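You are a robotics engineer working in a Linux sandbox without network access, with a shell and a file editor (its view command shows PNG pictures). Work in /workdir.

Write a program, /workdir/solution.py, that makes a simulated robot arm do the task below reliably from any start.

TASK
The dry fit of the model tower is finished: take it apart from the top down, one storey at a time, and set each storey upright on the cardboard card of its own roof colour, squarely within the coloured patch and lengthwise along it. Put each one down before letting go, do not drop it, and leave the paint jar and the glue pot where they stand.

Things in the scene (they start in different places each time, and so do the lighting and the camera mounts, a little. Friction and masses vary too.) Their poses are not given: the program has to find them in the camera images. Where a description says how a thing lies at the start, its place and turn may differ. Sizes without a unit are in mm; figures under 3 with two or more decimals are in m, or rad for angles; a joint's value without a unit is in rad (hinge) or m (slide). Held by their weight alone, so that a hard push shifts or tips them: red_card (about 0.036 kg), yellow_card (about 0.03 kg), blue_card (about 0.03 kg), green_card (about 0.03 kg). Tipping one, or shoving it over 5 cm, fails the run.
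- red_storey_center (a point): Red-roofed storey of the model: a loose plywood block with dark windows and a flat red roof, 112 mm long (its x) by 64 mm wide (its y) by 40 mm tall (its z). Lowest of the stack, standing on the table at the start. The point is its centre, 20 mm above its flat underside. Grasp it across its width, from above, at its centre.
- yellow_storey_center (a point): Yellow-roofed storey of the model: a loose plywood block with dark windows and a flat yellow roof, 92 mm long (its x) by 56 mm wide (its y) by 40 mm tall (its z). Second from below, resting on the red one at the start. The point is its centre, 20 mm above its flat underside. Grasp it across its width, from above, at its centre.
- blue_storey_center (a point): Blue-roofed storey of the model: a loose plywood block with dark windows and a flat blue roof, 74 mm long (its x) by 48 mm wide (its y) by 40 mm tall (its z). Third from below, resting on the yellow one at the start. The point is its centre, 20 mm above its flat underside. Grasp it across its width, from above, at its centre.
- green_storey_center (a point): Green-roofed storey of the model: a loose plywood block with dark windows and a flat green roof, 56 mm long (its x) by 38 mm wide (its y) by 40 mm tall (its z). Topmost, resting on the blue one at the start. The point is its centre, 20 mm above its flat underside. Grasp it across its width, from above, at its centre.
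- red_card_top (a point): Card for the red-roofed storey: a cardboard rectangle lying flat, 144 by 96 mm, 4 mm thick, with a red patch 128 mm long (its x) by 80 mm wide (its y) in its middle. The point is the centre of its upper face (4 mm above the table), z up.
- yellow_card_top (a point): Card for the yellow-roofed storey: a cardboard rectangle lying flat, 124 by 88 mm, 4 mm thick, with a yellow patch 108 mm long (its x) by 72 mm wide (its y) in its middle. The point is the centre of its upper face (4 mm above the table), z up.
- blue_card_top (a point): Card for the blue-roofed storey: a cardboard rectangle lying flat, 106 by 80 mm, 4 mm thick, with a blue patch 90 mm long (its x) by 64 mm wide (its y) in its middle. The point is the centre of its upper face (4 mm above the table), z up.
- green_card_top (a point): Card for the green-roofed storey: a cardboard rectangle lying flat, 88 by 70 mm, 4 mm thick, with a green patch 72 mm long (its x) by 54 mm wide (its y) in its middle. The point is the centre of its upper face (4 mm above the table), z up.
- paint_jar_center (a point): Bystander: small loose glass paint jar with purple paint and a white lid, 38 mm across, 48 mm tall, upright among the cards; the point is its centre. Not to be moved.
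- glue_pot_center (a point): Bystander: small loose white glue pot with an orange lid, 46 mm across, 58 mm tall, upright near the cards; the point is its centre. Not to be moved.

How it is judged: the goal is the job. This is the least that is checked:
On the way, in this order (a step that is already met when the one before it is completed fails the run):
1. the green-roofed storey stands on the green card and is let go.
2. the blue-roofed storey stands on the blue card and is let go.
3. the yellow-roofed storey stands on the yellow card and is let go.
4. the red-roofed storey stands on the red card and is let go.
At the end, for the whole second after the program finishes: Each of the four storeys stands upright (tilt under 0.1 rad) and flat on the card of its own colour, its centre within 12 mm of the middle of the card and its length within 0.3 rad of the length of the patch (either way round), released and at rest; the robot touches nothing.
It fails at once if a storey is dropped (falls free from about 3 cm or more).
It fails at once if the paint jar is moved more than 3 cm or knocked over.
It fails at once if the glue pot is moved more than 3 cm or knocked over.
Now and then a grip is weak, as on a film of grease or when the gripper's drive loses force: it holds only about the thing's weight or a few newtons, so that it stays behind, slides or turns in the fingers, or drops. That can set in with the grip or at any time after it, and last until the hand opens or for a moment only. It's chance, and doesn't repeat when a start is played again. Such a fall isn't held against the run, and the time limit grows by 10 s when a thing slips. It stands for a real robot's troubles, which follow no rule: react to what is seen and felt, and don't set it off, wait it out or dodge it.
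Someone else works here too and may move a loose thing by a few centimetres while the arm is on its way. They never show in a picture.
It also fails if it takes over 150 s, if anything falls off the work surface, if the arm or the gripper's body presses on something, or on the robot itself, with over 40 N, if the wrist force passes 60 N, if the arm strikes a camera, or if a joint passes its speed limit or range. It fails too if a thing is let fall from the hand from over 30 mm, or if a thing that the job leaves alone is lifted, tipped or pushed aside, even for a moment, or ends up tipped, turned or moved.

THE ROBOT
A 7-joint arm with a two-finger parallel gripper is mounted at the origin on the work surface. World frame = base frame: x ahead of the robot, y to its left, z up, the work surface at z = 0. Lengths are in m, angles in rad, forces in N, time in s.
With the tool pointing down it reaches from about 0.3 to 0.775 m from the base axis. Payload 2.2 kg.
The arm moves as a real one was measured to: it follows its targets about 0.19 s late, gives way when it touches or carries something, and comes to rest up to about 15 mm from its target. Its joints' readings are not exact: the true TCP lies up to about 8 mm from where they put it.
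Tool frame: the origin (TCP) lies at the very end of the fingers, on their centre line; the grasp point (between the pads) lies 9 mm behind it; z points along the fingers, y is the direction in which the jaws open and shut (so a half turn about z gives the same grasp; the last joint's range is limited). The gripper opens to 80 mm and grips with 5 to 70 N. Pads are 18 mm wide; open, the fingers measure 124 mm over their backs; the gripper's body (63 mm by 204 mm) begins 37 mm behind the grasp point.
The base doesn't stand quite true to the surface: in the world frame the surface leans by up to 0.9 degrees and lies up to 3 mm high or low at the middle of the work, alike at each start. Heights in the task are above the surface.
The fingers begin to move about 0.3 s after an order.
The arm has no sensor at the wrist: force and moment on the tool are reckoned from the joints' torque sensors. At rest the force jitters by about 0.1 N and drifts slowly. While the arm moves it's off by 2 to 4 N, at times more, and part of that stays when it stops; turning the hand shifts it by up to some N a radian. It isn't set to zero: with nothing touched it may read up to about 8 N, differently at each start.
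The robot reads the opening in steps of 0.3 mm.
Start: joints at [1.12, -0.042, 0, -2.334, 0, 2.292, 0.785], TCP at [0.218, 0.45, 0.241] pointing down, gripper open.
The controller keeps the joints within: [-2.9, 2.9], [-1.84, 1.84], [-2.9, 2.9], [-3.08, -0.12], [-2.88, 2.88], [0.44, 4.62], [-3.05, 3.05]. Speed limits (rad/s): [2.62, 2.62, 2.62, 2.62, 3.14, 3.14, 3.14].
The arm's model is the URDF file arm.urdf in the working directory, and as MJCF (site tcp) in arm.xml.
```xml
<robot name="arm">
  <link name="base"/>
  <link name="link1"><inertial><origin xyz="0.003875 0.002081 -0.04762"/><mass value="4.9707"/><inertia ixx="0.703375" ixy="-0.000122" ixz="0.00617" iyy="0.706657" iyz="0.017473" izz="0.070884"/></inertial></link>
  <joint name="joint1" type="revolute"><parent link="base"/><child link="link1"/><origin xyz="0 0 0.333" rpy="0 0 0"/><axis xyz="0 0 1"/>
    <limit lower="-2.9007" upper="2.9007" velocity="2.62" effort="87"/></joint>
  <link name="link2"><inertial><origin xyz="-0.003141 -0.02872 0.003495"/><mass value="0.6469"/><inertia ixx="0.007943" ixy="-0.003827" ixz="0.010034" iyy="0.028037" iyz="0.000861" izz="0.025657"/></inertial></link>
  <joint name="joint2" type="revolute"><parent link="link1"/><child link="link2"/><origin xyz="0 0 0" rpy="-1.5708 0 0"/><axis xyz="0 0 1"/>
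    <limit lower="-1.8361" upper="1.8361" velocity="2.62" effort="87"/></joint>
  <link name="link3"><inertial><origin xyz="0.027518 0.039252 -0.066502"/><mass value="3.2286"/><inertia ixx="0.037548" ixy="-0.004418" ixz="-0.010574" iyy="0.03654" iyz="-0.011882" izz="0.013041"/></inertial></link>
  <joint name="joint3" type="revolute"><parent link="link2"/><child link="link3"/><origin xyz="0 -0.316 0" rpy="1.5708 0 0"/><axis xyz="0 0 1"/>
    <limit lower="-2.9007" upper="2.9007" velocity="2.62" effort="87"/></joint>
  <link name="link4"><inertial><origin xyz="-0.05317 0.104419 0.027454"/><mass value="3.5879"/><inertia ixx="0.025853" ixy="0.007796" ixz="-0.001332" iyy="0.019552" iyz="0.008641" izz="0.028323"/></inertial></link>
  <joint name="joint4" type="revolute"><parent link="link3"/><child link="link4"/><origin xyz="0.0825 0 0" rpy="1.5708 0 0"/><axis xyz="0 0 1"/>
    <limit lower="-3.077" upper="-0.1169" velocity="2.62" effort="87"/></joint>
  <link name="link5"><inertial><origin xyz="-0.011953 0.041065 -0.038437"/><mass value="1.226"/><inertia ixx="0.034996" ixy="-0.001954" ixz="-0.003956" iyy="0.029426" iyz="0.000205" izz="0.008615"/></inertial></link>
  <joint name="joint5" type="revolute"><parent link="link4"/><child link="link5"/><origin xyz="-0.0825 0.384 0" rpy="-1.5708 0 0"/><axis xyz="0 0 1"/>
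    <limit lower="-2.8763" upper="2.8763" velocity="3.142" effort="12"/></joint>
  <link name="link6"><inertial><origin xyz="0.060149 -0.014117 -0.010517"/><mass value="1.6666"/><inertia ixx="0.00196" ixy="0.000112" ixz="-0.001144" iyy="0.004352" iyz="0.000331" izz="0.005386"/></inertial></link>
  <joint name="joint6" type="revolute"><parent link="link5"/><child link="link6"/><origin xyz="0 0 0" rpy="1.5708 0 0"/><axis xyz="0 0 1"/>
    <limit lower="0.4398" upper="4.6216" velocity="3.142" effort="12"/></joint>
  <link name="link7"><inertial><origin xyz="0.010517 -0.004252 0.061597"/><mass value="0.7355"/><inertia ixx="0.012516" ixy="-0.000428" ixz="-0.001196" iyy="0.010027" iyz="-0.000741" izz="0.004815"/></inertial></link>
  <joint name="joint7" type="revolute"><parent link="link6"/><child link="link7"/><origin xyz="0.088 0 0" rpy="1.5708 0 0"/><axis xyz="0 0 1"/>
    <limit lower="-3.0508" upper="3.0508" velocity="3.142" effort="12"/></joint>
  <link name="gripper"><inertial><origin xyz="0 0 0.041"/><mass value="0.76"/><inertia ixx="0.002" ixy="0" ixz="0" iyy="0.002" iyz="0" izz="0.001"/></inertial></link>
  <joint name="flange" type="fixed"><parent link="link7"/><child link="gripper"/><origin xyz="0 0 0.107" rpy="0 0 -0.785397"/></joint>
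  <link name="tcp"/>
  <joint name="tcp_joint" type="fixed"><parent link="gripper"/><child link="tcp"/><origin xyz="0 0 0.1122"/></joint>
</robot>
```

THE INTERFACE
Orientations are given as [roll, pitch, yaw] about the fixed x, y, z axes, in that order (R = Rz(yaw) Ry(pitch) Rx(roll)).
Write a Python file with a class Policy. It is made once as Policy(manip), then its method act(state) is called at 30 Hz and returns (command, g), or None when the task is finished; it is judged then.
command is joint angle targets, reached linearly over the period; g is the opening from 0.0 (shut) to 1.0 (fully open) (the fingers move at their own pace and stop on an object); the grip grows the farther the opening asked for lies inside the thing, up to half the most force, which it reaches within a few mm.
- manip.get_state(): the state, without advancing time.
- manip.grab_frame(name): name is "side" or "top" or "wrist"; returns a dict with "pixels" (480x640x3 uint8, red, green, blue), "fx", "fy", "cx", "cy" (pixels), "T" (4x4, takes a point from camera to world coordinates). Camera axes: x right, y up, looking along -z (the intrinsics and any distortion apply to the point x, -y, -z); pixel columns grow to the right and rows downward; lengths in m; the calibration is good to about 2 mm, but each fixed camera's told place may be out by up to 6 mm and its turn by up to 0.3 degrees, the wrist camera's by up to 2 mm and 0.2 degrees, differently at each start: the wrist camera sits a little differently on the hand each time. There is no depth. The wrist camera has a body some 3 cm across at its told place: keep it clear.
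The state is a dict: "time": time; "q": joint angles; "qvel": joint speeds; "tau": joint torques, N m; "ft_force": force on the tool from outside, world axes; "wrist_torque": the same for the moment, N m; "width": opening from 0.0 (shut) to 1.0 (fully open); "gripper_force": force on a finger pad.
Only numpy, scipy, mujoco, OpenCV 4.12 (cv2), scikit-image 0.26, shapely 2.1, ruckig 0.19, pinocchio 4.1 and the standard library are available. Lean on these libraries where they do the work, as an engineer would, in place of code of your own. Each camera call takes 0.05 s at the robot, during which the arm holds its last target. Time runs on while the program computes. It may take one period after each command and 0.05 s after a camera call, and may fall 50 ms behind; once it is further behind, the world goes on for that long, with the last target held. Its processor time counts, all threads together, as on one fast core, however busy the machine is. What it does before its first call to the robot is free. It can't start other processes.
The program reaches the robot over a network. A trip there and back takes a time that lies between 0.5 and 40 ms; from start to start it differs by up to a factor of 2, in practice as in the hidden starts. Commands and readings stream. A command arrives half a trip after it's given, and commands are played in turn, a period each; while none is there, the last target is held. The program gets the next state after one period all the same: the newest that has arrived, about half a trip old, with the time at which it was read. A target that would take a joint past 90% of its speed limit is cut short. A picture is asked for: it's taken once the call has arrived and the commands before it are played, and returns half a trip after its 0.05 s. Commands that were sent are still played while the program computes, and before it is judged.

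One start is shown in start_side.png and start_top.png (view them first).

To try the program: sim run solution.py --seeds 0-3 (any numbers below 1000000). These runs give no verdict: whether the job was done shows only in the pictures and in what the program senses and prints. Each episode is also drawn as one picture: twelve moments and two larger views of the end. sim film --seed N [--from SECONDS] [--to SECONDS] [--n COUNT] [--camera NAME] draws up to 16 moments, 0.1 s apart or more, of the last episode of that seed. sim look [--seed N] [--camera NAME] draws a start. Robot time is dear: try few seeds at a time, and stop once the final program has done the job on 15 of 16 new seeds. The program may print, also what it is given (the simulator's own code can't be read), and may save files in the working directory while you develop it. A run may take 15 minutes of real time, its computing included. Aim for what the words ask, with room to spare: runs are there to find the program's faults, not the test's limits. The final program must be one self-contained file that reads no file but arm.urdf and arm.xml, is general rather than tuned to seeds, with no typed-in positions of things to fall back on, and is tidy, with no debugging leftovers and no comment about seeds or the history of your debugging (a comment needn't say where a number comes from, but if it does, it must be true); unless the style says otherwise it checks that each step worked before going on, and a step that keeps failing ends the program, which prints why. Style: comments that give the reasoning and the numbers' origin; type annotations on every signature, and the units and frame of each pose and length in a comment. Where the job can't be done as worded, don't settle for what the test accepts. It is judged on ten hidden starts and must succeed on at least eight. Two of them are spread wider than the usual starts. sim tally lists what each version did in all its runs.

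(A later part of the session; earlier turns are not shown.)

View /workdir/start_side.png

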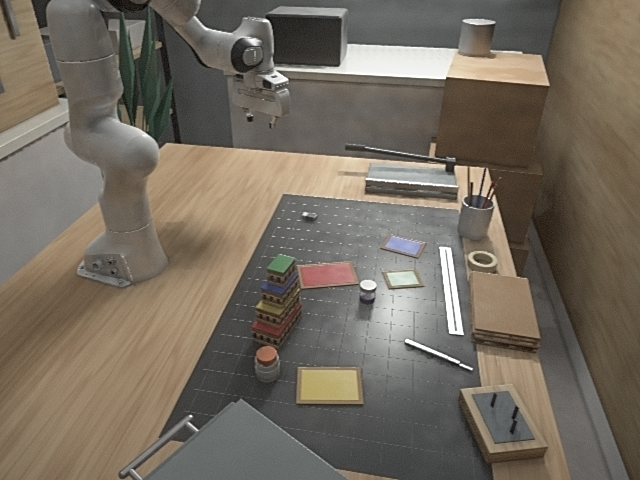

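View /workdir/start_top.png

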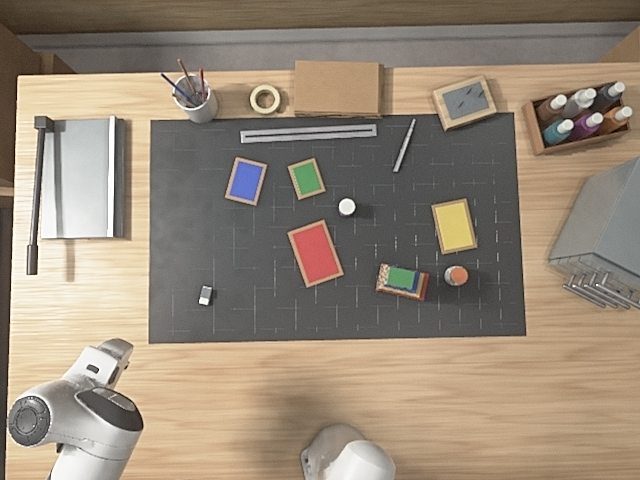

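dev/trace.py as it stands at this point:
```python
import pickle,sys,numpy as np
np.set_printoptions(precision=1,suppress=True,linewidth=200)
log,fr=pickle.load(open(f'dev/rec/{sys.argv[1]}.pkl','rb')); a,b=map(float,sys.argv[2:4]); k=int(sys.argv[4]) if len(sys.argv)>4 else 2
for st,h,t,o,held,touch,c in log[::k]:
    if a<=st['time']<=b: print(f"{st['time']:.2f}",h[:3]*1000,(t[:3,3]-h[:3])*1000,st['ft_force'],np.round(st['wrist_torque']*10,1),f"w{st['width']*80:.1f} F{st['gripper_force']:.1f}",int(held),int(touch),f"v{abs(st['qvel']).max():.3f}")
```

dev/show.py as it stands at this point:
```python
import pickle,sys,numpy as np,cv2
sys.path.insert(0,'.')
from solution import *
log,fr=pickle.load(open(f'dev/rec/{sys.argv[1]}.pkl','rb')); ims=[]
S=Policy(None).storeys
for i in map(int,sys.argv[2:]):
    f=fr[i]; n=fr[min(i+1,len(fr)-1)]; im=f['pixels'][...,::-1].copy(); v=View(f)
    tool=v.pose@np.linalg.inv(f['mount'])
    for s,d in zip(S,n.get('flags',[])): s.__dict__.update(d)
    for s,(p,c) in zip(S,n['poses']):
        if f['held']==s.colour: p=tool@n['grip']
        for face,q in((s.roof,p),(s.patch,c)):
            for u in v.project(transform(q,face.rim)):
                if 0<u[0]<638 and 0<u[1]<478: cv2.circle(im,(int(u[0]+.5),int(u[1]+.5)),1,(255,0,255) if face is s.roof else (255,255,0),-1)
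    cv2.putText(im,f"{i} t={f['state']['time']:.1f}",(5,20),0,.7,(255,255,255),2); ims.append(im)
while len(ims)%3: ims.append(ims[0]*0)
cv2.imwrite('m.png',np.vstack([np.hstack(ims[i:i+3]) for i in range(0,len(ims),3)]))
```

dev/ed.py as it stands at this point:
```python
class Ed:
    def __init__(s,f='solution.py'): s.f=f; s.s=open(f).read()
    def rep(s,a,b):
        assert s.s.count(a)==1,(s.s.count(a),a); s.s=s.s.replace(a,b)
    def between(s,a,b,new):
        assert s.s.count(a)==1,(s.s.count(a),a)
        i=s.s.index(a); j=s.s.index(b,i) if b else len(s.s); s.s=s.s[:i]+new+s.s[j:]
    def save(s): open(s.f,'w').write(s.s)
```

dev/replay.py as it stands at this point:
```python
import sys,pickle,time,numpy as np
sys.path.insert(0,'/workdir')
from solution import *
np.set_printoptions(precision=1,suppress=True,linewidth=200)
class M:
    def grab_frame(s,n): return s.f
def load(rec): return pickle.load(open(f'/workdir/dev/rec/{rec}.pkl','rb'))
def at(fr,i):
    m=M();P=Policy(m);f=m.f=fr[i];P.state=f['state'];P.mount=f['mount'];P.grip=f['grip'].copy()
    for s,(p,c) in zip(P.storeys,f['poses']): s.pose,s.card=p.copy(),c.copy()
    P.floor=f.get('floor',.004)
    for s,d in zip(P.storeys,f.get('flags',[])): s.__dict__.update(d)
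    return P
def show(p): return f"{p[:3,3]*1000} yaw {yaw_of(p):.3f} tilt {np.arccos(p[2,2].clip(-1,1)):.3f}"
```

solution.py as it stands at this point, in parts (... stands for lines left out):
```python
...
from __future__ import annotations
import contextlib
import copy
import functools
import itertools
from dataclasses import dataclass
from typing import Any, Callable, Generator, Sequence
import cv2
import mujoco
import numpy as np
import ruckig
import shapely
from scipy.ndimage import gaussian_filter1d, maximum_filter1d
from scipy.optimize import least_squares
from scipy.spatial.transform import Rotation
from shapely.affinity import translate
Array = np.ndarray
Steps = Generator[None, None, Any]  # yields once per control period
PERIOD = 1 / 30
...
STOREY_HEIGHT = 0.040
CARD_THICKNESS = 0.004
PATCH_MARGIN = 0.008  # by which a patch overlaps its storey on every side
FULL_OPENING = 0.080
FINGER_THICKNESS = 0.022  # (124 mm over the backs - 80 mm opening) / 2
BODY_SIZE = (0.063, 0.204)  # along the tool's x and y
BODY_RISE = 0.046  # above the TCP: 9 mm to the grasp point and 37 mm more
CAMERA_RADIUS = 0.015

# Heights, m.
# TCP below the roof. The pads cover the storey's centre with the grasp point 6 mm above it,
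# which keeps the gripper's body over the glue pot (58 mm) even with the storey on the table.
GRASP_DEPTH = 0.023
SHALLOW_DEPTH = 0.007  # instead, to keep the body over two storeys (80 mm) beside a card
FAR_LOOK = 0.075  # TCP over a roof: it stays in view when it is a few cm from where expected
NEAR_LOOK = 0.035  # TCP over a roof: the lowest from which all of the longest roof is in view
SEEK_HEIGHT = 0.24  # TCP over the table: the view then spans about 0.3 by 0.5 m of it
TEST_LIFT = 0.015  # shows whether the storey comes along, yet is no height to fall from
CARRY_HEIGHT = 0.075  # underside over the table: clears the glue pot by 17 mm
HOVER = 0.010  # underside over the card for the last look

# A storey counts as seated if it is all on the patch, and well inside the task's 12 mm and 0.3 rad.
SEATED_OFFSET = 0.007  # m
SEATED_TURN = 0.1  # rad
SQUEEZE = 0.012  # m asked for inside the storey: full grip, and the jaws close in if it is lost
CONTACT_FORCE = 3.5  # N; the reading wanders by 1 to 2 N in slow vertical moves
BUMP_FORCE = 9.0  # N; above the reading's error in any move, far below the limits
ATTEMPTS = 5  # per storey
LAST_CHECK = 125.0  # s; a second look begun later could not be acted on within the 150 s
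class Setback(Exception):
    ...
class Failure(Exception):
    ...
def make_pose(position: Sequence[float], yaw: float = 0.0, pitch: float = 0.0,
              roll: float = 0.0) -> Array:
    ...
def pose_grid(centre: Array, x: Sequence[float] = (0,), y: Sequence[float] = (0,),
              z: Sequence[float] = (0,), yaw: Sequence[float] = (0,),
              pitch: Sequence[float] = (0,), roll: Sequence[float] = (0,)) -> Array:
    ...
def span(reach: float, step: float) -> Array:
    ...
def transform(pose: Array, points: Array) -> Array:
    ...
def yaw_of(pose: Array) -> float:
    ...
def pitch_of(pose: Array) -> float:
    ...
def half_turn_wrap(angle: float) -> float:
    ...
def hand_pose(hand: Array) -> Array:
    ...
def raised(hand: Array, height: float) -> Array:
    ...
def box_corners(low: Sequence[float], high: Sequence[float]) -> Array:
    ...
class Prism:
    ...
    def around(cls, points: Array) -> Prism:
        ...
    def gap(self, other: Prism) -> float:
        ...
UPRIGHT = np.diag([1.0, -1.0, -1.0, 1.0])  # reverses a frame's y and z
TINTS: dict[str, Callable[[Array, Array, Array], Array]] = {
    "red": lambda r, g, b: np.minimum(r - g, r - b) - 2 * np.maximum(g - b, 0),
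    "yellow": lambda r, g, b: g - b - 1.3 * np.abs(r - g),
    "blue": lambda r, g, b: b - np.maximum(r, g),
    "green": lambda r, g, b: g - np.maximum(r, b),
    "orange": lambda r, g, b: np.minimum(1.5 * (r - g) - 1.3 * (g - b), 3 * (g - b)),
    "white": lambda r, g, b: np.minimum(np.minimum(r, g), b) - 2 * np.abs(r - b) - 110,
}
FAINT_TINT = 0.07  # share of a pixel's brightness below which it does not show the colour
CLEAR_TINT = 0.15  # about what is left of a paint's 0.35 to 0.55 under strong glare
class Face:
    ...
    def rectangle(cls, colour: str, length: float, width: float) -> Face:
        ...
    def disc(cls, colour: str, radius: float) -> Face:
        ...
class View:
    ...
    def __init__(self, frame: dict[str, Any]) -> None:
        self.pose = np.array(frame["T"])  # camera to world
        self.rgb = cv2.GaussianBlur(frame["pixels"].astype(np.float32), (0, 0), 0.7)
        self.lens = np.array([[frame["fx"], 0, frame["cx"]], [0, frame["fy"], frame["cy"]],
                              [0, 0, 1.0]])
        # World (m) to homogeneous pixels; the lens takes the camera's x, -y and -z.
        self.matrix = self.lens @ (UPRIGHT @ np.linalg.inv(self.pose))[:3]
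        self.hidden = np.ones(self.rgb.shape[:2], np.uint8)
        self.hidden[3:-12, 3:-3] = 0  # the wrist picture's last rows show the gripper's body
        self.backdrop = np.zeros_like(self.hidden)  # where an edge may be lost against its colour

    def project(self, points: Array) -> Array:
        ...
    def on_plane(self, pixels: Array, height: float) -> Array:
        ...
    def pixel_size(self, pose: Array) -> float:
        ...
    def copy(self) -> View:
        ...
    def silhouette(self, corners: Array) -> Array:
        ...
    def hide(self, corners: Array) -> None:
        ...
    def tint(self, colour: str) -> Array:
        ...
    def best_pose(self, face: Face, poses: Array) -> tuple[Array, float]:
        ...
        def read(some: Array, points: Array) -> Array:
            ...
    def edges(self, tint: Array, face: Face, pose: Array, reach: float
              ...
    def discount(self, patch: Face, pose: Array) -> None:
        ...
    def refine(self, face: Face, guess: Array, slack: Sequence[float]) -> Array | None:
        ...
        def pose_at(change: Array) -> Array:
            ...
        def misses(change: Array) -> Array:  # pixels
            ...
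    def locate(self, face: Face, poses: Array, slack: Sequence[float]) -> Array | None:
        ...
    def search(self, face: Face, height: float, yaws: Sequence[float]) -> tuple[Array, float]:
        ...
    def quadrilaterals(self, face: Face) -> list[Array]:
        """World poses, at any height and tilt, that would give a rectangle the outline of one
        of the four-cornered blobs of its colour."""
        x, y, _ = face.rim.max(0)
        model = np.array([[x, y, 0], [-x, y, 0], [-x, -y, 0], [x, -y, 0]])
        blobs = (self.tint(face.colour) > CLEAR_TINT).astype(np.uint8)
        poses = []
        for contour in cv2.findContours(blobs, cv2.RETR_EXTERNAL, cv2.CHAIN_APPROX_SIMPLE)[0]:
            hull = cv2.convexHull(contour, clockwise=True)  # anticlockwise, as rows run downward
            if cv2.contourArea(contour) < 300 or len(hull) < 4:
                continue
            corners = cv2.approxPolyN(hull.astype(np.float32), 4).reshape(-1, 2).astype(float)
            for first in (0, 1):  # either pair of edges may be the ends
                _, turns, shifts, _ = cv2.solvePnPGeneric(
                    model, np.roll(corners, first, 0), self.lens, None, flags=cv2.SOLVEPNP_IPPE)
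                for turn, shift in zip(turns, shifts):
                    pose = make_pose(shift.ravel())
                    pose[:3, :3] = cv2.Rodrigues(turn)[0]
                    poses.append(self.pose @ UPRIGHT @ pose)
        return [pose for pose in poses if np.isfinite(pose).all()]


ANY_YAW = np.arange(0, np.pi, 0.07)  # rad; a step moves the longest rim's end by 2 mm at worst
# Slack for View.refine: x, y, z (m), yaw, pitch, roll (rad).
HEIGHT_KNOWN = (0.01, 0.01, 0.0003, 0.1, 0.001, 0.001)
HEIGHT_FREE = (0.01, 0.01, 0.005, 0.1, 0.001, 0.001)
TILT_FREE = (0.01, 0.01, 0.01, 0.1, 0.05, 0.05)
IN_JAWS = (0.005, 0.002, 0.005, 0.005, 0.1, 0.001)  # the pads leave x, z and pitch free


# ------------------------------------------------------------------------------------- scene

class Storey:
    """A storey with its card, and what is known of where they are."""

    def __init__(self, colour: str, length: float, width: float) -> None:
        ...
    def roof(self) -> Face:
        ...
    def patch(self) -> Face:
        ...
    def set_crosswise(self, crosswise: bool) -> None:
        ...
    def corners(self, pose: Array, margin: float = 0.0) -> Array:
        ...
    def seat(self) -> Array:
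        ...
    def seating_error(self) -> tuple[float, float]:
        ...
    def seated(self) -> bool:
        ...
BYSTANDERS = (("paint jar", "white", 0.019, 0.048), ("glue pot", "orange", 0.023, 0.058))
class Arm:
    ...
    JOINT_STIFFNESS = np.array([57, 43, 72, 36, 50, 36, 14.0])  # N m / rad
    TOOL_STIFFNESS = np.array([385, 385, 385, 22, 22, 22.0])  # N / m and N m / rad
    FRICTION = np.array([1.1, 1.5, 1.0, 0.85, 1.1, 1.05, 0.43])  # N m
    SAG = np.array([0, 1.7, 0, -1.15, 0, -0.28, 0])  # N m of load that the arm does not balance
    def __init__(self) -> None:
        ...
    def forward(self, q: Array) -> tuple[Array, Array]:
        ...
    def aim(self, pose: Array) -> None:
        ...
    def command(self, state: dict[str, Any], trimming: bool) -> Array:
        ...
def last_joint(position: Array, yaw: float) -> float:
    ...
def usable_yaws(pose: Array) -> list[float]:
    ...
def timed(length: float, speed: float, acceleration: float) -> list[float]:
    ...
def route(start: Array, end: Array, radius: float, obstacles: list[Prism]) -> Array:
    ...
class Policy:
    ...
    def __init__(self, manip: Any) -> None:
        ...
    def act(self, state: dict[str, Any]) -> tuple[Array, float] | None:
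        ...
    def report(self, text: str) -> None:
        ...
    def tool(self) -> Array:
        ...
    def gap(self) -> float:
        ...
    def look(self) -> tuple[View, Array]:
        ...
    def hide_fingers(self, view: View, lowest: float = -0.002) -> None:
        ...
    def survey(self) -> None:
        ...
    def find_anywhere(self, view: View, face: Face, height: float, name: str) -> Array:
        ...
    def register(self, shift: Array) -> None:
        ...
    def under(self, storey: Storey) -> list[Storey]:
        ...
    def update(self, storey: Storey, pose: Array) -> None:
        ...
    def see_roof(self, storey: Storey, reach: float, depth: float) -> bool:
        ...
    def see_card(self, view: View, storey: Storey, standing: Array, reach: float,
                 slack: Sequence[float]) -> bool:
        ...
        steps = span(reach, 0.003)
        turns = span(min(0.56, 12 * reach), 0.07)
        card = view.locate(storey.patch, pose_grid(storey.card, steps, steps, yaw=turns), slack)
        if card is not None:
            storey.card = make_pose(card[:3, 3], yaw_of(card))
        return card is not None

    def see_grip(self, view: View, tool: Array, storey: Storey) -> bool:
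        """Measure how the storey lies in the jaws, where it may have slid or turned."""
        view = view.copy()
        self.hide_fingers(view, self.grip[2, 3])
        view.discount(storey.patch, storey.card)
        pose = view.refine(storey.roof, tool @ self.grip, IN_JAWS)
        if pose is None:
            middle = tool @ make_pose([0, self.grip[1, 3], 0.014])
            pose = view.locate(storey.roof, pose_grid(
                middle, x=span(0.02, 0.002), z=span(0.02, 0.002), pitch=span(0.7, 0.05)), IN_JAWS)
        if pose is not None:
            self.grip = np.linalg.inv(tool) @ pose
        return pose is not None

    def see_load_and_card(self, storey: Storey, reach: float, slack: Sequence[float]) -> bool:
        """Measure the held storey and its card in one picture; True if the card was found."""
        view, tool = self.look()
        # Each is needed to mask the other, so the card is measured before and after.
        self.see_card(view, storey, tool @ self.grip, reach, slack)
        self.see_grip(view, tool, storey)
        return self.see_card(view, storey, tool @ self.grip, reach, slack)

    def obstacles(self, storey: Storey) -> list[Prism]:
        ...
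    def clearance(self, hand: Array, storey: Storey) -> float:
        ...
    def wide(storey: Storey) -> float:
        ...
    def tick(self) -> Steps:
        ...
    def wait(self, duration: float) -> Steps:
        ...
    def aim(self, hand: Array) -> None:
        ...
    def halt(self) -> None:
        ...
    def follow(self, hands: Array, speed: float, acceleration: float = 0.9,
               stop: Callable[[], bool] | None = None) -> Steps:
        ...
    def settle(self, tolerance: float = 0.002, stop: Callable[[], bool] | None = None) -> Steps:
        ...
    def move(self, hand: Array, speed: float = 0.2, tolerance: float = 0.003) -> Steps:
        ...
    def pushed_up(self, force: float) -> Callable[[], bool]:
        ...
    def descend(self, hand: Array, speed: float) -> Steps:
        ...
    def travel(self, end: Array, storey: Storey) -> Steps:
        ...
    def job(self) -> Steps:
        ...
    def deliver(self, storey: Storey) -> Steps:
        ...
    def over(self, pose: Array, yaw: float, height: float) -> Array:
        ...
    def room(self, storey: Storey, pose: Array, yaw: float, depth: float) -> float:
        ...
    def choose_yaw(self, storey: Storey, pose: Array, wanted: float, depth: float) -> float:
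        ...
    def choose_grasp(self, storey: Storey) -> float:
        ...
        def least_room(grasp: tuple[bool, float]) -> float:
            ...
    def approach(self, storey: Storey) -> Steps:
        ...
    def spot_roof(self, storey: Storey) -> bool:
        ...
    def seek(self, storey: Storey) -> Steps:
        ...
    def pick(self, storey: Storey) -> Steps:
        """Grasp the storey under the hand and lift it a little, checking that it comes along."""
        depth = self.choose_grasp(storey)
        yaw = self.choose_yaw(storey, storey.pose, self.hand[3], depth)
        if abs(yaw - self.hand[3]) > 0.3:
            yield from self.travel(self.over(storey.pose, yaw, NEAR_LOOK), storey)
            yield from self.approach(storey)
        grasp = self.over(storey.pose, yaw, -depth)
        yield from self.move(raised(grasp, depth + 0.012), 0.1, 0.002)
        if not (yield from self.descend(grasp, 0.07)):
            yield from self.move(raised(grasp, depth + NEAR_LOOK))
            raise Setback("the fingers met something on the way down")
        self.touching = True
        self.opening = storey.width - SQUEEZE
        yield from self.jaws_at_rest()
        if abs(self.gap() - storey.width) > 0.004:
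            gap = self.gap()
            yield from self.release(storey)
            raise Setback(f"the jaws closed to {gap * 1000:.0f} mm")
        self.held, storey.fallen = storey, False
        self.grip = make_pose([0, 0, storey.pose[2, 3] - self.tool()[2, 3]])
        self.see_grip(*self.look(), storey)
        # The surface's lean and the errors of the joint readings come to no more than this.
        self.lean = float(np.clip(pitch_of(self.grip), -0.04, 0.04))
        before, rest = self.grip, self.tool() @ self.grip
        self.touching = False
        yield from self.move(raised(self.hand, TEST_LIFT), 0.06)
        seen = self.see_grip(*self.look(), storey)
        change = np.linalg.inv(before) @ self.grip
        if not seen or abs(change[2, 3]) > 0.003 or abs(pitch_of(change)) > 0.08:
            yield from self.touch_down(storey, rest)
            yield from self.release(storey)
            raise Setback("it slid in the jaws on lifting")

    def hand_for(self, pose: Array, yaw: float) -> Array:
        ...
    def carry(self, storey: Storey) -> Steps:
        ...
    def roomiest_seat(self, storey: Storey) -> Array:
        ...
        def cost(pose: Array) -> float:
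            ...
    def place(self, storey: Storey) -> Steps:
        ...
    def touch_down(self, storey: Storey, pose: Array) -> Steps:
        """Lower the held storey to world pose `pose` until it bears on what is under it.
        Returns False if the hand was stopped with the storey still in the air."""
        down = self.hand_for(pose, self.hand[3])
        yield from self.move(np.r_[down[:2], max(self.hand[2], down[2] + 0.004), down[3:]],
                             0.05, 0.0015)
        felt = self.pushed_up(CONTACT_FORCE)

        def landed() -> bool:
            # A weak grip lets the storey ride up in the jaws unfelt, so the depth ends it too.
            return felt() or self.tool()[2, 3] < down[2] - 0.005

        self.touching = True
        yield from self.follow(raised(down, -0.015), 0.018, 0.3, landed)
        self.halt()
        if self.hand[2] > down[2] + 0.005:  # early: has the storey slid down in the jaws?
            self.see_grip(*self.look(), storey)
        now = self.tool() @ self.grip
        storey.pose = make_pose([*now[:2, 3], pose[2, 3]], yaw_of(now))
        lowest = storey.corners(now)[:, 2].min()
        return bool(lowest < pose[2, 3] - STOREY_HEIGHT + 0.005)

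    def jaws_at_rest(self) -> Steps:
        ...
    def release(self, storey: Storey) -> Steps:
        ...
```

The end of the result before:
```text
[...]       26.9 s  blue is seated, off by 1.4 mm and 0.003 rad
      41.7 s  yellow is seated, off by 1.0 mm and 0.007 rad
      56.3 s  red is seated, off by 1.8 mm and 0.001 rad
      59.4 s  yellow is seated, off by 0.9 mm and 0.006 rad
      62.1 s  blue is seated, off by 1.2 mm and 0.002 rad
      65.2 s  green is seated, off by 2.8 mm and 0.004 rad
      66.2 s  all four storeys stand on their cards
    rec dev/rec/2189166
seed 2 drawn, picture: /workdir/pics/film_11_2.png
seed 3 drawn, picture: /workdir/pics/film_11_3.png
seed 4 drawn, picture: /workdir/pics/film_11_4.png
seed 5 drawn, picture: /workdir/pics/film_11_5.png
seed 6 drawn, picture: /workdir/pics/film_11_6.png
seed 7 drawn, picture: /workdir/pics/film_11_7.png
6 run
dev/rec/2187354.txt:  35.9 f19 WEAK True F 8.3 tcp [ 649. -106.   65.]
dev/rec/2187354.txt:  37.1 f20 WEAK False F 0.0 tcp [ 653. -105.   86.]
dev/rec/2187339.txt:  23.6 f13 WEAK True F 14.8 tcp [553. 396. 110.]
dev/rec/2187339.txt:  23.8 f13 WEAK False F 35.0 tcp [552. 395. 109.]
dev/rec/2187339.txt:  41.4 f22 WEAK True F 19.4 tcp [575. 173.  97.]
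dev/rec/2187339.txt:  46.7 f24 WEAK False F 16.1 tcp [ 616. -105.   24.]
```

```bash
cd /workdir; cat > dev/peaks.py <<'EOF'
import sys; sys.path.insert(0,'/workdir/dev')
from replay import *
from scipy.ndimage import median_filter
for rec in sys.argv[1:]:
    log,fr=load(rec);F=np.array([l[0]['ft_force'] for l in log]);T=np.array([l[0]['time'] for l in log])
    D=np.linalg.norm(F-median_filter(F,(45,1)),axis=1);o=[]
    for _ in range(3):
        i=D.argmax();o.append(f"{T[i]:.1f}s {D[i]:.1f}N");D[max(0,i-20):i+20]=0
    print(rec,o,[l.split('touch')[1].strip() for l in open(f'dev/rec/{rec}.txt') if 'touch' in l])
EOF
python dev/peaks.py 2187192 2187354 2187339 2187174 2189199 2189166
sed -i 's/cv2.convexHull(contour, clockwise=True)  # anticlockwise, as rows run downward/cv2.convexHull(contour)/' solution.py
python - <<'EOF'
import sys; sys.path.insert(0,'/workdir/dev')
from replay import *
log,fr=load('2182730')
for i,k in ((23,2),(17,2)):
    P=at(fr,i);s=P.storeys[k]
    v,_=P.look();P.hide_fingers(v);print('   ',[(show(p),round(v.best_pose(s.roof,p[None])[1],2)) for p in v.quadrilaterals(s.roof)][:4])
EOF
awk '$1>33 && $1<54' dev/rec/2187354.txt;  awk '$1>36 && $1<54' dev/rec/2187339.txt
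```

```text
2187192 ['12.4s 7.3N', '27.5s 3.7N', '71.0s 3.4N'] ['[-1.7 -0.2  0. ]', '[-1.8  0.   0. ]', '[-3.  -0.8  0. ]', '[-2.5  1.2  0. ]']
2187354 ['28.2s 5.3N', '13.9s 5.1N', '50.9s 3.8N'] ['[-1.7 -1.   0. ]', '[-2.4  0.2  0. ]', '[-1.6 -0.2  0. ]', '[-2.3 -1.   0. ]']
2187339 ['64.9s 12.3N', '14.1s 7.1N', '29.0s 5.3N'] ['[-0.8 -0.1  0. ]', '[-11.3 -10.2   0. ]', '[-1.9 -0.3  0. ]', '[-1.9  0.8  0. ]']
2187174 ['60.4s 8.3N', '42.3s 6.7N', '12.7s 5.6N'] ['[-2.5 -0.5  0. ]', '[-1.4  1.4  0. ]', '[-2.  -1.5  0. ]', '[-2.7 -2.4  0. ]']
2189199 ['13.1s 9.1N', '26.9s 4.7N', '41.6s 4.1N'] ['[-1.7 -0.8  0. ]', '[-2.3  0.2  0. ]', '[-2.6  1.1  0. ]', '[-2.5 -1.7  0. ]']
2189166 ['12.1s 9.5N', '39.7s 6.8N', '25.1s 3.7N'] ['[-1.7 -0.8  0. ]', '[-1.4 -0.1  0. ]', '[-2.3  0.9  0. ]', '[-1.8 -0.7  0. ]']
    [('[524.1 281.9 161.8] yaw 3.072 tilt 1.976', 0.4), ('[514.8 282.5 161.5] yaw 3.072 tilt 1.905', 0.44), ('[521.1 252.7  69. ] yaw -1.630 tilt 3.042', 0.82), ('[521.2 256.2  69.4] yaw -1.624 tilt 2.635', 0.79)]
    [('[525.7 283.  138.2] yaw 3.020 tilt 2.007', 0.32), ('[513.3 284.2 137.5] yaw 3.019 tilt 1.880', 0.32), ('[520.8 255.   75.7] yaw -1.668 tilt 3.090', 0.97), ('[521.3 263.   76.3] yaw -1.644 tilt 2.386', 0.72)]
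  33.2 f18 roof yellow True [ 649.9 -105.8   88.2] 1.139
  35.8 f19 grip True [ 0.8 -0.  21.6] pitch 0.012 yaw -0.000 w 55.5 F 34.8
  35.9 f19 WEAK True F 8.3 tcp [ 649. -106.   65.]
  36.5 f20 grip True [-0.1 -0.3  5.4] pitch 0.008 yaw 0.001 w 55.5 F 3.7
  37.1 f20 ** yellow: it slipped out of the jaws
  37.1 f20 WEAK False F 0.0 tcp [ 653. -105.   86.]
  37.3 f20 ** yellow: looking for it
  38.9 f21 spot yellow True [ 648.8 -106.6   89.8] 1.140 up 1.000
  40.7 f22 roof yellow True [ 648.8 -105.1   89. ] 1.142
  41.6 f23 roof yellow True [ 648.6 -104.7   87.8] 1.144
  44.1 f24 grip True [ 1.8 -0.  22. ] pitch 0.009 yaw -0.002 w 55.5 F 34.8
  44.9 f25 grip True [ 1.8 -0.  22.1] pitch 0.012 yaw -0.002 w 55.5 F 34.8
  47.7 f26 card yellow True [480.9 -90.    8.6] 0.022
  47.7 f26 grip True [ 1.5  0.  22.1] pitch 0.009 yaw -0.005 w 55.5 F 34.8
  47.7 f26 card yellow True [480.9 -90.    8.6] 0.022
  49.5 f27 card yellow True [480.4 -89.8   8.6] 0.022
  49.5 f27 grip True [ 1.4 -0.  22.2] pitch 0.020 yaw -0.008 w 55.5 F 34.8
  49.5 f27 card yellow True [480.4 -89.8   8.6] 0.022
  50.9 f27 touch [-1.6 -0.2  0. ]
  52.9 f28 card yellow True [480.7 -90.3   8.6] 0.023
  52.9 f28 roof yellow True [479.9 -91.   48.6] 0.026
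  52.9 f28 ** yellow is seated, off by 1.1 mm and 0.003 rad
  38.6 f21 grip True [-1.2 -0.6 22.7] pitch -0.025 yaw 0.003 w 55.5 F 34.9
  39.4 f22 grip True [-1.2 -0.5 22.8] pitch -0.019 yaw 0.003 w 55.5 F 34.9
  41.4 f22 WEAK True F 19.4 tcp [575. 173.  97.]
  43.2 f23 card yellow True [ 617.9 -105.6    8.4] -0.008
  43.2 f23 grip True [-1.2 -0.1 23. ] pitch -0.026 yaw 0.001 w 55.5 F 16.1
  43.2 f23 card yellow True [ 617.9 -105.5    8.4] -0.008
  45.1 f24 card yellow True [ 617.3 -105.2    8.4] -0.009
  45.1 f24 grip True [-1.1 -0.  22.9] pitch -0.035 yaw -0.002 w 55.5 F 16.1
  45.1 f24 card yellow True [ 617.3 -105.2    8.4] -0.009
  46.7 f24 touch [-1.9 -0.3  0. ]
  46.7 f24 WEAK False F 16.1 tcp [ 616. -105.   24.]
  48.7 f25 card yellow True [ 617.6 -105.8    8.4] -0.009
  48.7 f25 roof yellow True [ 615.8 -105.9   48.5] -0.014
  48.7 f25 ** yellow is seated, off by 1.8 mm and 0.005 rad
  51.4 f26 roof red True [543.4 405.7  41.7] 2.435
  52.4 f27 roof red True [542.9 405.8  41.2] 2.436
```

```bash
cd /workdir; awk '$1>18 && $1<33' dev/rec/2187339.txt; python dev/trace.py 2187339 26.5 30.2 3; python dev/trace.py 2187339 64.2 65.5 1; python dev/show.py 2187339 13 14 15 16 17 29
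```

View /workdir/m.png

```text
  19.0 f10 roof blue True [554.  395.7 119.6] 2.432
  20.0 f11 roof blue True [553.5 396.1 119.7] 2.434
  22.6 f12 grip True [ 0.1 -0.8 23.9] pitch -0.035 yaw 0.008 w 47.6 F 34.9
  23.4 f13 grip True [ 0.  -0.8 24.1] pitch -0.029 yaw 0.009 w 47.6 F 34.9
  23.6 f13 WEAK True F 14.8 tcp [553. 396. 110.]
  23.8 f13 WEAK False F 35.0 tcp [552. 395. 109.]
  25.8 f14 card blue True [483.9  64.7   4.6] 3.048
  25.8 f14 grip False [ 0.  -0.8 24.1] pitch -0.029 yaw 0.009 w 47.6 F 35.0
  25.8 f14 card blue True [483.9  64.7   4.6] 3.048
  27.8 f15 card blue True [483.2  64.7   4.9] 3.049
  27.8 f15 grip False [ 0.  -0.8 24.1] pitch -0.029 yaw 0.009 w 47.6 F 35.0
  27.8 f15 card blue True [483.2  64.7   5. ] 3.049
  28.9 f16 grip True [ -9.9 -11.9 -10.6] pitch 0.014 yaw 0.001 w 47.6 F 35.0
  28.9 f16 touch [-11.3 -10.2   0. ]
  31.1 f17 card blue True [483.5  64.4   5. ] 3.049
  31.1 f17 roof blue True [484.7  64.9  46.5] -0.102
  31.8 f18 card blue True [483.7  64.2   5. ] 3.047
  31.8 f18 roof blue True [483.1  64.7  44.2] -0.106
  31.8 f18 ** blue is seated, off by 0.7 mm and 0.012 rad
26.54 [484.1  65.5  90.6] [-8.7  1.   1.5] [-4.1  1.9 -1.9] [ 3.2  5.5 -2. ] w47.6 F35.0 1 0 v0.209
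26.64 [484.1  65.5  90.1] [-3.  -0.4  2. ] [-3.7  1.9 -1.6] [ 3.5  5.1 -2.4] w47.6 F35.0 1 0 v0.138
26.74 [484.1  65.5  86.6] [-0.6 -0.3  4.3] [-3.6  2.8 -1.2] [ 4.5  5.5 -2.6] w47.6 F35.0 1 0 v0.053
26.84 [484.1  65.5  78.4] [-1.6 -0.4 10.6] [-3.7  2.9 -1.2] [ 4.7  5.1 -2.5] w47.6 F35.0 1 0 v0.040
26.94 [484.1  65.5  67. ] [-2.2 -0.5 19.5] [-3.8  3.1 -0.9] [ 4.8  5.5 -2.6] w47.6 F35.0 1 0 v0.085
27.04 [484.1  65.5  55. ] [-2.4 -0.5 26.4] [-3.5  2.7 -0.1] [ 4.2  5.2 -2.4] w47.6 F35.0 1 0 v0.186
27.14 [484.1  65.5  43.5] [-2.9 -0.6 29.2] [-2.6  2.9 -0.2] [ 4.1  3.6 -2. ] w47.6 F35.0 1 0 v0.272
27.24 [484.1  65.5  35. ] [-3.6 -0.7 26.1] [-2.9  2.  -0.4] [ 3.2  4.3 -1.8] w47.6 F35.0 1 0 v0.333
27.34 [484.1  65.5  31.2] [-4.1 -0.7 17.5] [-2.3  2.4  0.2] [ 3.5  4.3 -2. ] w47.6 F35.0 1 0 v0.339
27.44 [484.1  65.5  30.5] [-4.3 -0.7  7.1] [-3.2  2.1 -1.1] [ 3.2  4.7 -2. ] w47.6 F35.0 1 0 v0.276
27.54 [484.1  65.5  30.5] [-3.3 -0.5  1. ] [-2.5  2.1  0.9] [ 3.2  4.  -1.3] w47.6 F35.0 1 0 v0.042
27.64 [484.1  65.5  30.5] [-1.6 -0.3  1.9] [-3.   1.8 -1.3] [ 3.   4.2 -1.9] w47.6 F35.0 1 0 v0.024
27.74 [484.1  65.5  30.5] [-1.2 -0.2  1.5] [-3.   1.5 -1.5] [ 2.4  3.9 -1.6] w47.6 F35.0 1 0 v0.031
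27.95 [483.8  65.5  30.5] [-0.9 -0.2  1. ] [-4.1  1.5  2.3] [ 2.1  8.2 -1.7] w47.6 F35.0 1 0 v0.001
28.05 [483.4  65.5  30.5] [-0.4 -0.2  1. ] [-4.2  1.5  2.1] [ 2.1  8.1 -1.7] w47.6 F35.0 1 0 v0.001
28.15 [483.4  65.5  30.5] [-0.4 -0.2  1. ] [-4.3  1.7  2.1] [ 2.1  8.2 -1.8] w47.6 F35.0 1 0 v0.001
28.25 [483.4  65.5  30.5] [-0.4 -0.2  1. ] [-4.2  1.4  2.1] [ 2.   8.2 -1.8] w47.6 F35.0 1 0 v0.001
28.35 [483.4  65.5  30.2] [-0.4 -0.2  1.3] [-4.2  1.5  2.2] [ 2.1  8.1 -1.7] w47.6 F35.0 1 1 v0.000
28.45 [483.4  65.5  28.7] [-0.4 -0.2  2.8] [-4.2  1.5  2.2] [ 2.   8.2 -1.7] w47.6 F35.0 1 1 v0.001
28.55 [483.4  65.5  26.9] [-0.4 -0.2  4.6] [-4.2  1.3  2.2] [ 2.   8.2 -1.7] w47.6 F35.0 1 1 v0.001
28.65 [483.4  65.5  25.1] [-0.4 -0.2  6.4] [-4.   1.5  2.7] [ 2.   7.9 -1.7] w47.6 F35.0 1 1 v0.002
28.75 [483.4  65.5  23.3] [-0.4 -0.2  8.1] [-4.2  1.4  4. ] [ 1.5  8.9 -1.7] w47.6 F35.0 1 1 v0.006
28.85 [483.4  65.5  21.5] [-0.4 -0.2  9.9] [-4.9  1.   5.3] [ 0.8 10.5 -1.8] w47.6 F35.0 1 1 v0.002
29.01 [483.   65.3  30.5] [0. 0. 1.] [-5.8  1.2  7.2] [ 0.3 12.4 -1.8] w47.6 F35.0 0 1 v0.001
29.11 [483.   65.3  30.5] [0. 0. 1.] [-5.4  1.3  5.9] [ 0.9 11.8 -1.9] w47.6 F35.0 0 1 v0.001
29.21 [483.   65.3  30.5] [0. 0. 1.] [-5.5  1.4  5.8] [ 0.7 11.8 -1.9] w47.6 F35.0 0 1 v0.001
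29.31 [483.   65.3  30.5] [0.  0.  0.9] [-3.2  1.5 -0.3] [ 2.8  4.5 -1.8] w50.3 F0.0 0 1 v0.012
29.41 [483.   65.3  30.5] [-0.1 -0.   0.7] [-3.3  1.6 -0.4] [ 2.9  4.6 -1.8] w59.0 F0.0 0 1 v0.005
29.51 [483.   65.3  30.5] [-0.1 -0.   0.6] [-3.4  1.8 -0.5] [ 2.9  4.7 -1.8] w67.9 F0.0 0 1 v0.002
29.61 [483.   65.3  30.5] [-0.  -0.   0.6] [-3.4  1.7 -0.3] [ 2.8  4.8 -1.8] w69.7 F0.0 0 1 v0.001
29.71 [483.   65.3  30.5] [-0.  -0.   0.6] [-3.4  1.7 -0.4] [ 2.9  4.8 -1.8] w70.0 F0.0 0 1 v0.001
29.81 [483.   65.3  31.4] [-0.  -0.  -0.3] [-3.6  1.8 -0.6] [ 2.9  4.8 -1.8] w70.0 F0.0 0 0 v0.001
29.91 [483.   65.3  37.6] [-0.  -0.  -6.5] [-3.5  1.6 -0.6] [ 2.8  4.9 -1.8] w70.0 F0.0 0 0 v0.006
30.01 [483.   65.3  50.4] [  0.4   0.1 -18.6] [-3.6  1.8 -1.2] [ 3.2  4.8 -1.9] w70.0 F0.0 0 0 v0.040
30.11 [483.   65.3  65. ] [  1.7   0.2 -29.4] [-3.6  2.3 -2.1] [ 4.1  4.6 -2.1] w70.0 F0.0 0 0 v0.150
64.21 [ 460.2 -271.2   33.7] [-0.4 -0.2  0. ] [-2.4  1.9 -1.7] [ 2.9  3.4 -1.4] w63.5 F34.9 1 1 v0.002
64.24 [ 460.2 -271.2   33.2] [-0.4 -0.2  0.5] [-2.3  1.8 -1.4] [ 2.8  3.5 -1.5] w63.5 F34.9 1 1 v0.002
64.28 [ 460.2 -271.2   32.6] [-0.4 -0.2  1.1] [-2.5  1.8 -1.6] [ 2.7  3.4 -1.5] w63.5 F34.9 1 1 v0.001
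64.31 [ 460.2 -271.2   32. ] [-0.4 -0.2  1.7] [-2.4  1.9 -1.6] [ 2.7  3.5 -1.4] w63.5 F34.9 1 1 v0.001
64.34 [ 460.2 -271.2   31.4] [-0.4 -0.2  2.3] [-2.4  1.9 -1.6] [ 2.7  3.3 -1.5] w63.5 F34.9 1 1 v0.001
64.38 [ 460.2 -271.2   30.8] [-0.4 -0.1  2.8] [-2.3  1.7 -1.4] [ 2.5  3.1 -1.3] w63.5 F34.9 1 1 v0.007
64.41 [ 460.2 -271.2   30.2] [-0.5 -0.1  3.2] [-2.2  1.8 -1.3] [ 2.7  3.2 -1.4] w63.5 F34.9 1 1 v0.015
64.44 [ 460.2 -271.2   29.6] [-0.7  0.   3.4] [-2.1  1.6 -1.4] [ 2.4  3.1 -1.4] w63.5 F34.9 1 1 v0.026
64.47 [ 460.2 -271.2   29. ] [-0.8  0.1  3.6] [-2.1  1.7 -0.9] [ 2.3  3.2 -1.3] w63.5 F34.9 1 1 v0.032
64.51 [ 460.2 -271.2   28.4] [-1.   0.2  3.6] [-1.6  1.8 -1. ] [ 2.8  2.6 -1.3] w63.5 F34.9 1 1 v0.038
64.54 [ 460.2 -271.2   27.8] [-1.2  0.3  3.5] [-1.5  2.3 -0.9] [ 3.4  2.1 -1.6] w63.5 F34.9 1 1 v0.043
64.58 [ 460.2 -271.2   27.2] [-1.4  0.4  3.4] [-1.6  2.2 -1.1] [ 3.3  2.4 -1.6] w63.5 F34.9 1 1 v0.046
64.61 [ 460.2 -271.2   26.6] [-1.5  0.5  3.3] [-1.5  2.2 -1.3] [ 3.3  2.3 -1.5] w63.5 F34.9 1 1 v0.049
64.64 [ 460.2 -271.2   26. ] [-1.7  0.6  3.2] [-2.   2.3 -1.4] [ 3.6  2.8 -1.7] w63.5 F34.9 1 1 v0.049
64.67 [ 460.2 -271.2   25.4] [-1.8  0.7  3. ] [-2.2  2.1 -1.3] [ 3.4  3.3 -1.7] w63.5 F34.9 1 1 v0.050
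64.71 [ 460.2 -271.2   24.8] [-1.9  0.8  2.9] [-2.7  2.3 -1.2] [ 3.5  3.9 -1.8] w63.5 F34.9 1 1 v0.050
64.74 [ 460.2 -271.2   24.2] [-2.   0.8  2.8] [-2.3  2.4 -0.8] [ 3.5  3.6 -1.7] w63.5 F34.9 1 1 v0.050
64.78 [ 460.2 -271.2   23.6] [-2.1  0.8  2.7] [-2.2  2.6 -1. ] [ 3.7  3.2 -1.7] w63.5 F34.9 1 1 v0.051
64.81 [ 460.2 -271.2   23. ] [-2.1  0.9  2.7] [-1.9  2.1 -1.3] [ 3.2  2.6 -1.5] w63.5 F34.9 1 1 v0.050
64.84 [ 460.2 -271.2   22.4] [-2.1  0.9  2.6] [-1.8  1.9 -1.4] [ 3.   2.4 -1.5] w63.5 F34.9 1 1 v0.049
64.88 [ 458.1 -270.4   23.6] [0. 0. 1.] [-6.3  4.9 10.8] [ 5.6 14.6 -2.3] w63.5 F34.9 0 1 v0.014
64.91 [ 458.1 -270.4   23.6] [ 0.2 -0.1  1.1] [-1.9  1.9  0.8] [ 2.8  4.4 -1.4] w63.5 F34.9 0 1 v0.017
64.94 [ 458.1 -270.4   23.6] [ 0.3 -0.2  1.1] [-2.8  1.8  1.1] [ 2.3  6.1 -1.5] w63.5 F34.9 0 1 v0.007
64.97 [ 458.1 -270.4   23.6] [ 0.3 -0.2  1.1] [-3.   2.5  1.7] [ 3.4  6.1 -1.5] w63.5 F34.9 0 1 v0.002
65.01 [ 458.1 -270.4   23.6] [ 0.3 -0.2  1.1] [-2.8  2.3  2. ] [ 3.2  5.9 -1.6] w63.5 F34.9 0 1 v0.017
65.04 [ 458.1 -270.4   23.6] [ 0.3 -0.2  1. ] [-3.3  2.5  2.8] [ 3.6  6.7 -1.7] w63.5 F34.9 0 1 v0.020
65.08 [ 458.1 -270.4   23.6] [ 0.3 -0.2  1. ] [-3.3  2.7  3.5] [ 3.9  7.3 -1.6] w63.5 F34.9 0 1 v0.012
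65.11 [ 458.1 -270.4   23.6] [ 0.3 -0.2  1. ] [-3.6  2.9  3.8] [ 4.1  7.5 -1.7] w63.5 F34.9 0 1 v0.005
65.14 [ 458.1 -270.4   23.6] [ 0.3 -0.2  1. ] [-3.5  2.9  3.9] [ 4.2  7.7 -1.7] w63.5 F34.9 0 1 v0.001
65.17 [ 458.1 -270.4   23.6] [ 0.3 -0.2  1. ] [-3.4  2.9  3.8] [ 4.2  7.6 -1.7] w63.5 F34.9 0 1 v0.001
65.21 [ 458.1 -270.4   23.6] [ 0.4 -0.2  1.1] [-1.9  1.9 -0.1] [ 2.9  2.4 -1.5] w64.1 F0.0 0 1 v0.026
65.24 [ 458.1 -270.4   23.6] [ 0.4 -0.3  1. ] [-2.   1.5 -0.1] [ 2.6  2.9 -1.4] w66.2 F0.0 0 1 v0.031
65.28 [ 458.1 -270.4   23.6] [ 0.4 -0.2  1. ] [-2.1  1.9  0.1] [ 2.8  3.  -1.4] w69.0 F0.0 0 1 v0.025
65.31 [ 458.1 -270.4   23.6] [ 0.4 -0.2  0.9] [-2.1  1.7  0.1] [ 2.9  3.  -1.4] w71.7 F0.0 0 1 v0.021
65.34 [ 458.1 -270.4   23.6] [ 0.3 -0.2  0.9] [-1.9  1.9 -0.2] [ 2.9  2.9 -1.4] w74.8 F0.0 0 1 v0.016
65.38 [ 458.1 -270.4   23.6] [ 0.3 -0.2  0.8] [-2.   2.1 -0.3] [ 3.1  3.1 -1.4] w77.6 F0.0 0 1 v0.010
65.41 [ 458.1 -270.4   23.6] [ 0.2 -0.1  0.8] [-2.5  1.9 -0. ] [ 2.9  3.2 -1.4] w78.6 F0.0 0 1 v0.008
65.44 [ 458.1 -270.4   23.6] [ 0.2 -0.1  0.7] [-2.1  2.1 -0.4] [ 3.2  2.9 -1.5] w79.3 F0.0 0 1 v0.004
65.47 [ 458.1 -270.4   23.6] [ 0.2 -0.1  0.7] [-2.2  1.9 -0.2] [ 3.2  3.1 -1.5] w79.7 F0.0 0 1 v0.001
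```

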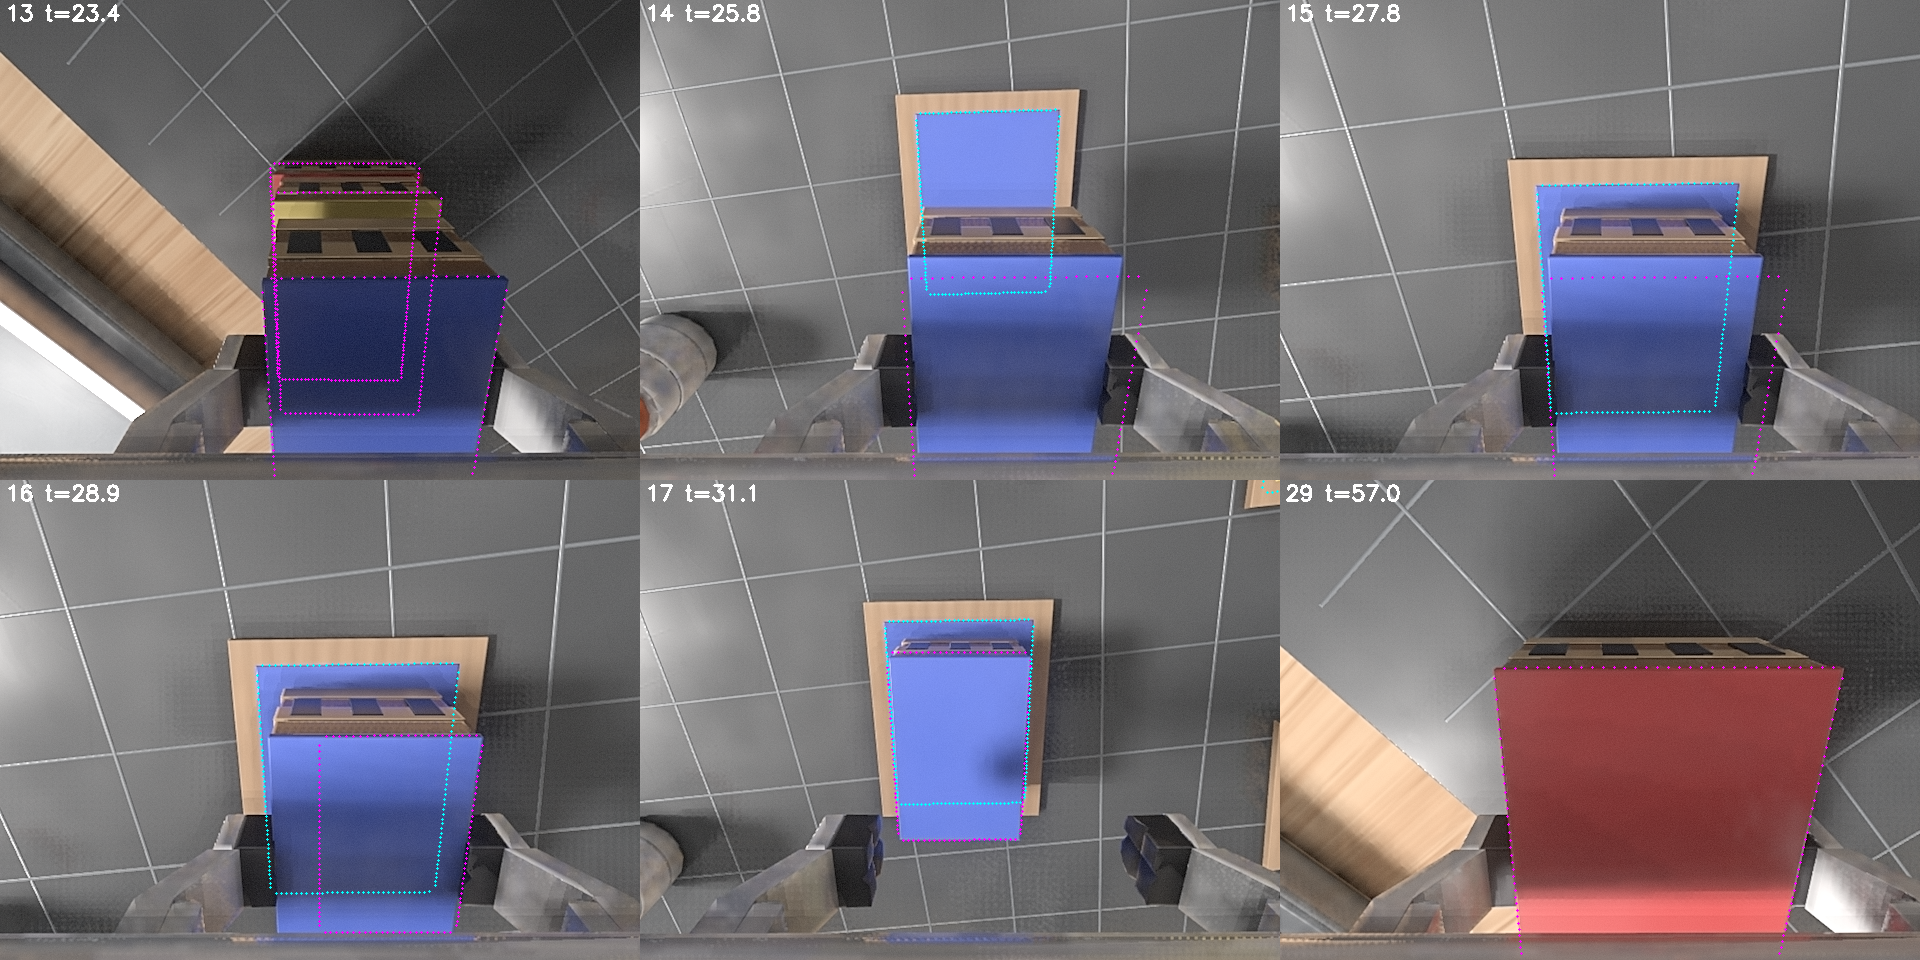

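```bash
cd /workdir; python - <<'EOF'
import sys; sys.path.insert(0,'dev')
from ed import Ed
e=Ed()
e.rep('''        self.hidden[3:-12, 3:-3] = 0  # the wrist picture's last rows show the gripper's body
''','''        self.hidden[3:-40, 3:-3] = 0  # up to 30 rows of a wrist picture show the gripper's body
''')
e.rep('NEAR_LOOK = 0.035  # TCP over a roof: the lowest from which all of the longest roof is in view','NEAR_LOOK = 0.040  # TCP over a roof: about the lowest from which the longest roof is all in view')
e.rep('''            for first in (0, 1):  # either''','''            if cv2.contourArea(corners.astype(np.float32), oriented=True) > 0:
                corners = corners[::-1]  # anticlockwise as seen from above, like the model
            for first in (0, 1):  # either''')
e.rep('''IN_JAWS = (0.005, 0.002, 0.005, 0.005, 0.1, 0.001)  # the pads leave x, z and pitch free
''','''IN_JAWS = (0.005, 0.0001, 0.005, 0.001, 0.1, 0.001)  # the pads leave x, z and pitch free
FRESH_GRIP = (0.005, 0.002, 0.005, 0.005, 0.1, 0.001)  # and the camera's mount is a little off
''')
e.between('    def see_grip(self','    def see_load_and_card','''    def see_grip(self, view: View, tool: Array, storey: Storey,
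                 slack: Sequence[float] = IN_JAWS) -> bool:
        """Measure how the storey lies in the jaws, where it may have slid or turned."""
        view = view.copy()
        self.hide_fingers(view, self.grip[2, 3])
        view.discount(storey.patch, storey.card)
        middle = tool @ make_pose([0, self.grip[1, 3], 0.014])
        anywhere = pose_grid(middle, x=span(0.02, 0.002), z=span(0.02, 0.002),
                             pitch=span(0.7, 0.05))
        for guesses in ((tool @ self.grip)[None], anywhere):
            pose = view.locate(storey.roof, guesses, slack)
            # The jaws centre what they hold, so a fit far to one side is a false one.
            if pose is not None and abs((np.linalg.inv(tool) @ pose)[1, 3]) < 0.004:
                self.grip = np.linalg.inv(tool) @ pose
                return True
        return False

''')
e.rep('''        self.see_grip(*self.look(), storey)
        # The surface''','''        self.see_grip(*self.look(), storey, FRESH_GRIP)
        # The surface''')
e.rep('''        yield from self.move(np.r_[down[:2], max(self.hand[2], down[2] + 0.004), down[3:]],
                             0.05, 0.0015)
''','''        if self.hand[2] > down[2] + 0.003:  # or else it has slid down and is as good as there
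            yield from self.move(np.r_[down[:2], self.hand[2], down[3:]], 0.05, 0.0015)
''')
e.rep('''        yield from self.follow(raised(down, -0.015), 0.018, 0.3, landed)''','''        yield from self.follow(np.r_[self.hand[:2], down[2] - 0.015, self.hand[3:]], 0.018, 0.3,
                               landed)''')
e.save()
EOF
cat > dev/regress.py <<'EOF'
import sys,glob; sys.path.insert(0,'/workdir/dev')
from replay import *
recs=sys.argv[1:] or [f[-11:-4] for f in sorted(glob.glob('dev/rec/*.pkl'))][4:]
n=0
for rec in recs:
    log,fr=load(rec);seen=set()
    for l in open(f'/workdir/dev/rec/{rec}.txt'):
        w=l.split();i=int(w[1][1:])
        if w[2] not in('roof','grip','card') or (i,w[2]) in seen:continue
        seen.add((i,w[2]));n+=1
        P=at(fr,i);name=w[3] if w[2]!='grip' else fr[i]['held'];s=[x for x in P.storeys if x.colour==name][0];k=P.storeys.index(s)
        nx=fr[min(i+1,len(fr)-1)]
        if w[2]=='roof': ok=P.see_roof(s,.045,.007);p,old=s.pose,nx['poses'][k][0]
        elif w[2]=='grip': ok=P.see_grip(*P.look(),s,FRESH_GRIP if P.grip[1,3]==0 else IN_JAWS);p,old=P.grip,nx['grip']
        elif fr[i]['held']: v,t=P.look();ok=P.see_card(v,s,t@nx['grip'],.048,HEIGHT_FREE);p,old=s.card,nx['poses'][k][1]
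        else: continue
        d=np.linalg.norm(p[:3,3]-old[:3,3])*1000
        if not ok or d>2: print(rec,i,w[2],name,ok,show(p),f'moved {d:.1f}')
print(n)
EOF
python dev/regress.py; python - <<'EOF'
import sys; sys.path.insert(0,'/workdir/dev')
from replay import *
log,fr=load('2182730')
for i,k in ((23,2),(17,2)):
    P=at(fr,i);s=P.storeys[k]
    v,_=P.look();P.hide_fingers(v);print('   ',[(show(p),round(v.best_pose(s.roof,p[None])[1],2)) for p in v.quadrilaterals(s.roof)][:4])
EOF
```

```text
2187339 14 grip blue True [-0.1 -0.3 14.7] yaw 0.000 tilt 0.038 moved 9.4
2187339 15 grip blue True [-0.6 -0.8 13.9] yaw -0.000 tilt 0.046 moved 10.2
2187339 16 grip blue True [-0.7 -0.8 13.8] yaw -0.000 tilt 0.045 moved 28.4
2189166 36 roof green True [483.  238.6  45.6] yaw 0.406 tilt 0.000 moved 3.1
319
    [('[524.1 281.9 161.8] yaw -0.069 tilt 1.166', 0.4), ('[514.8 282.5 161.5] yaw -0.069 tilt 1.236', 0.44), ('[521.1 252.7  69. ] yaw -1.630 tilt 0.100', 0.81), ('[521.2 256.2  69.4] yaw -1.624 tilt 0.507', 0.77)]
    [('[525.7 283.  138.2] yaw -0.122 tilt 1.134', 0.34), ('[513.3 284.2 137.5] yaw -0.123 tilt 1.262', 0.32), ('[520.8 255.   75.7] yaw -1.668 tilt 0.052', 0.97), ('[521.3 263.   76.3] yaw -1.644 tilt 0.755', 0.7)]
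```

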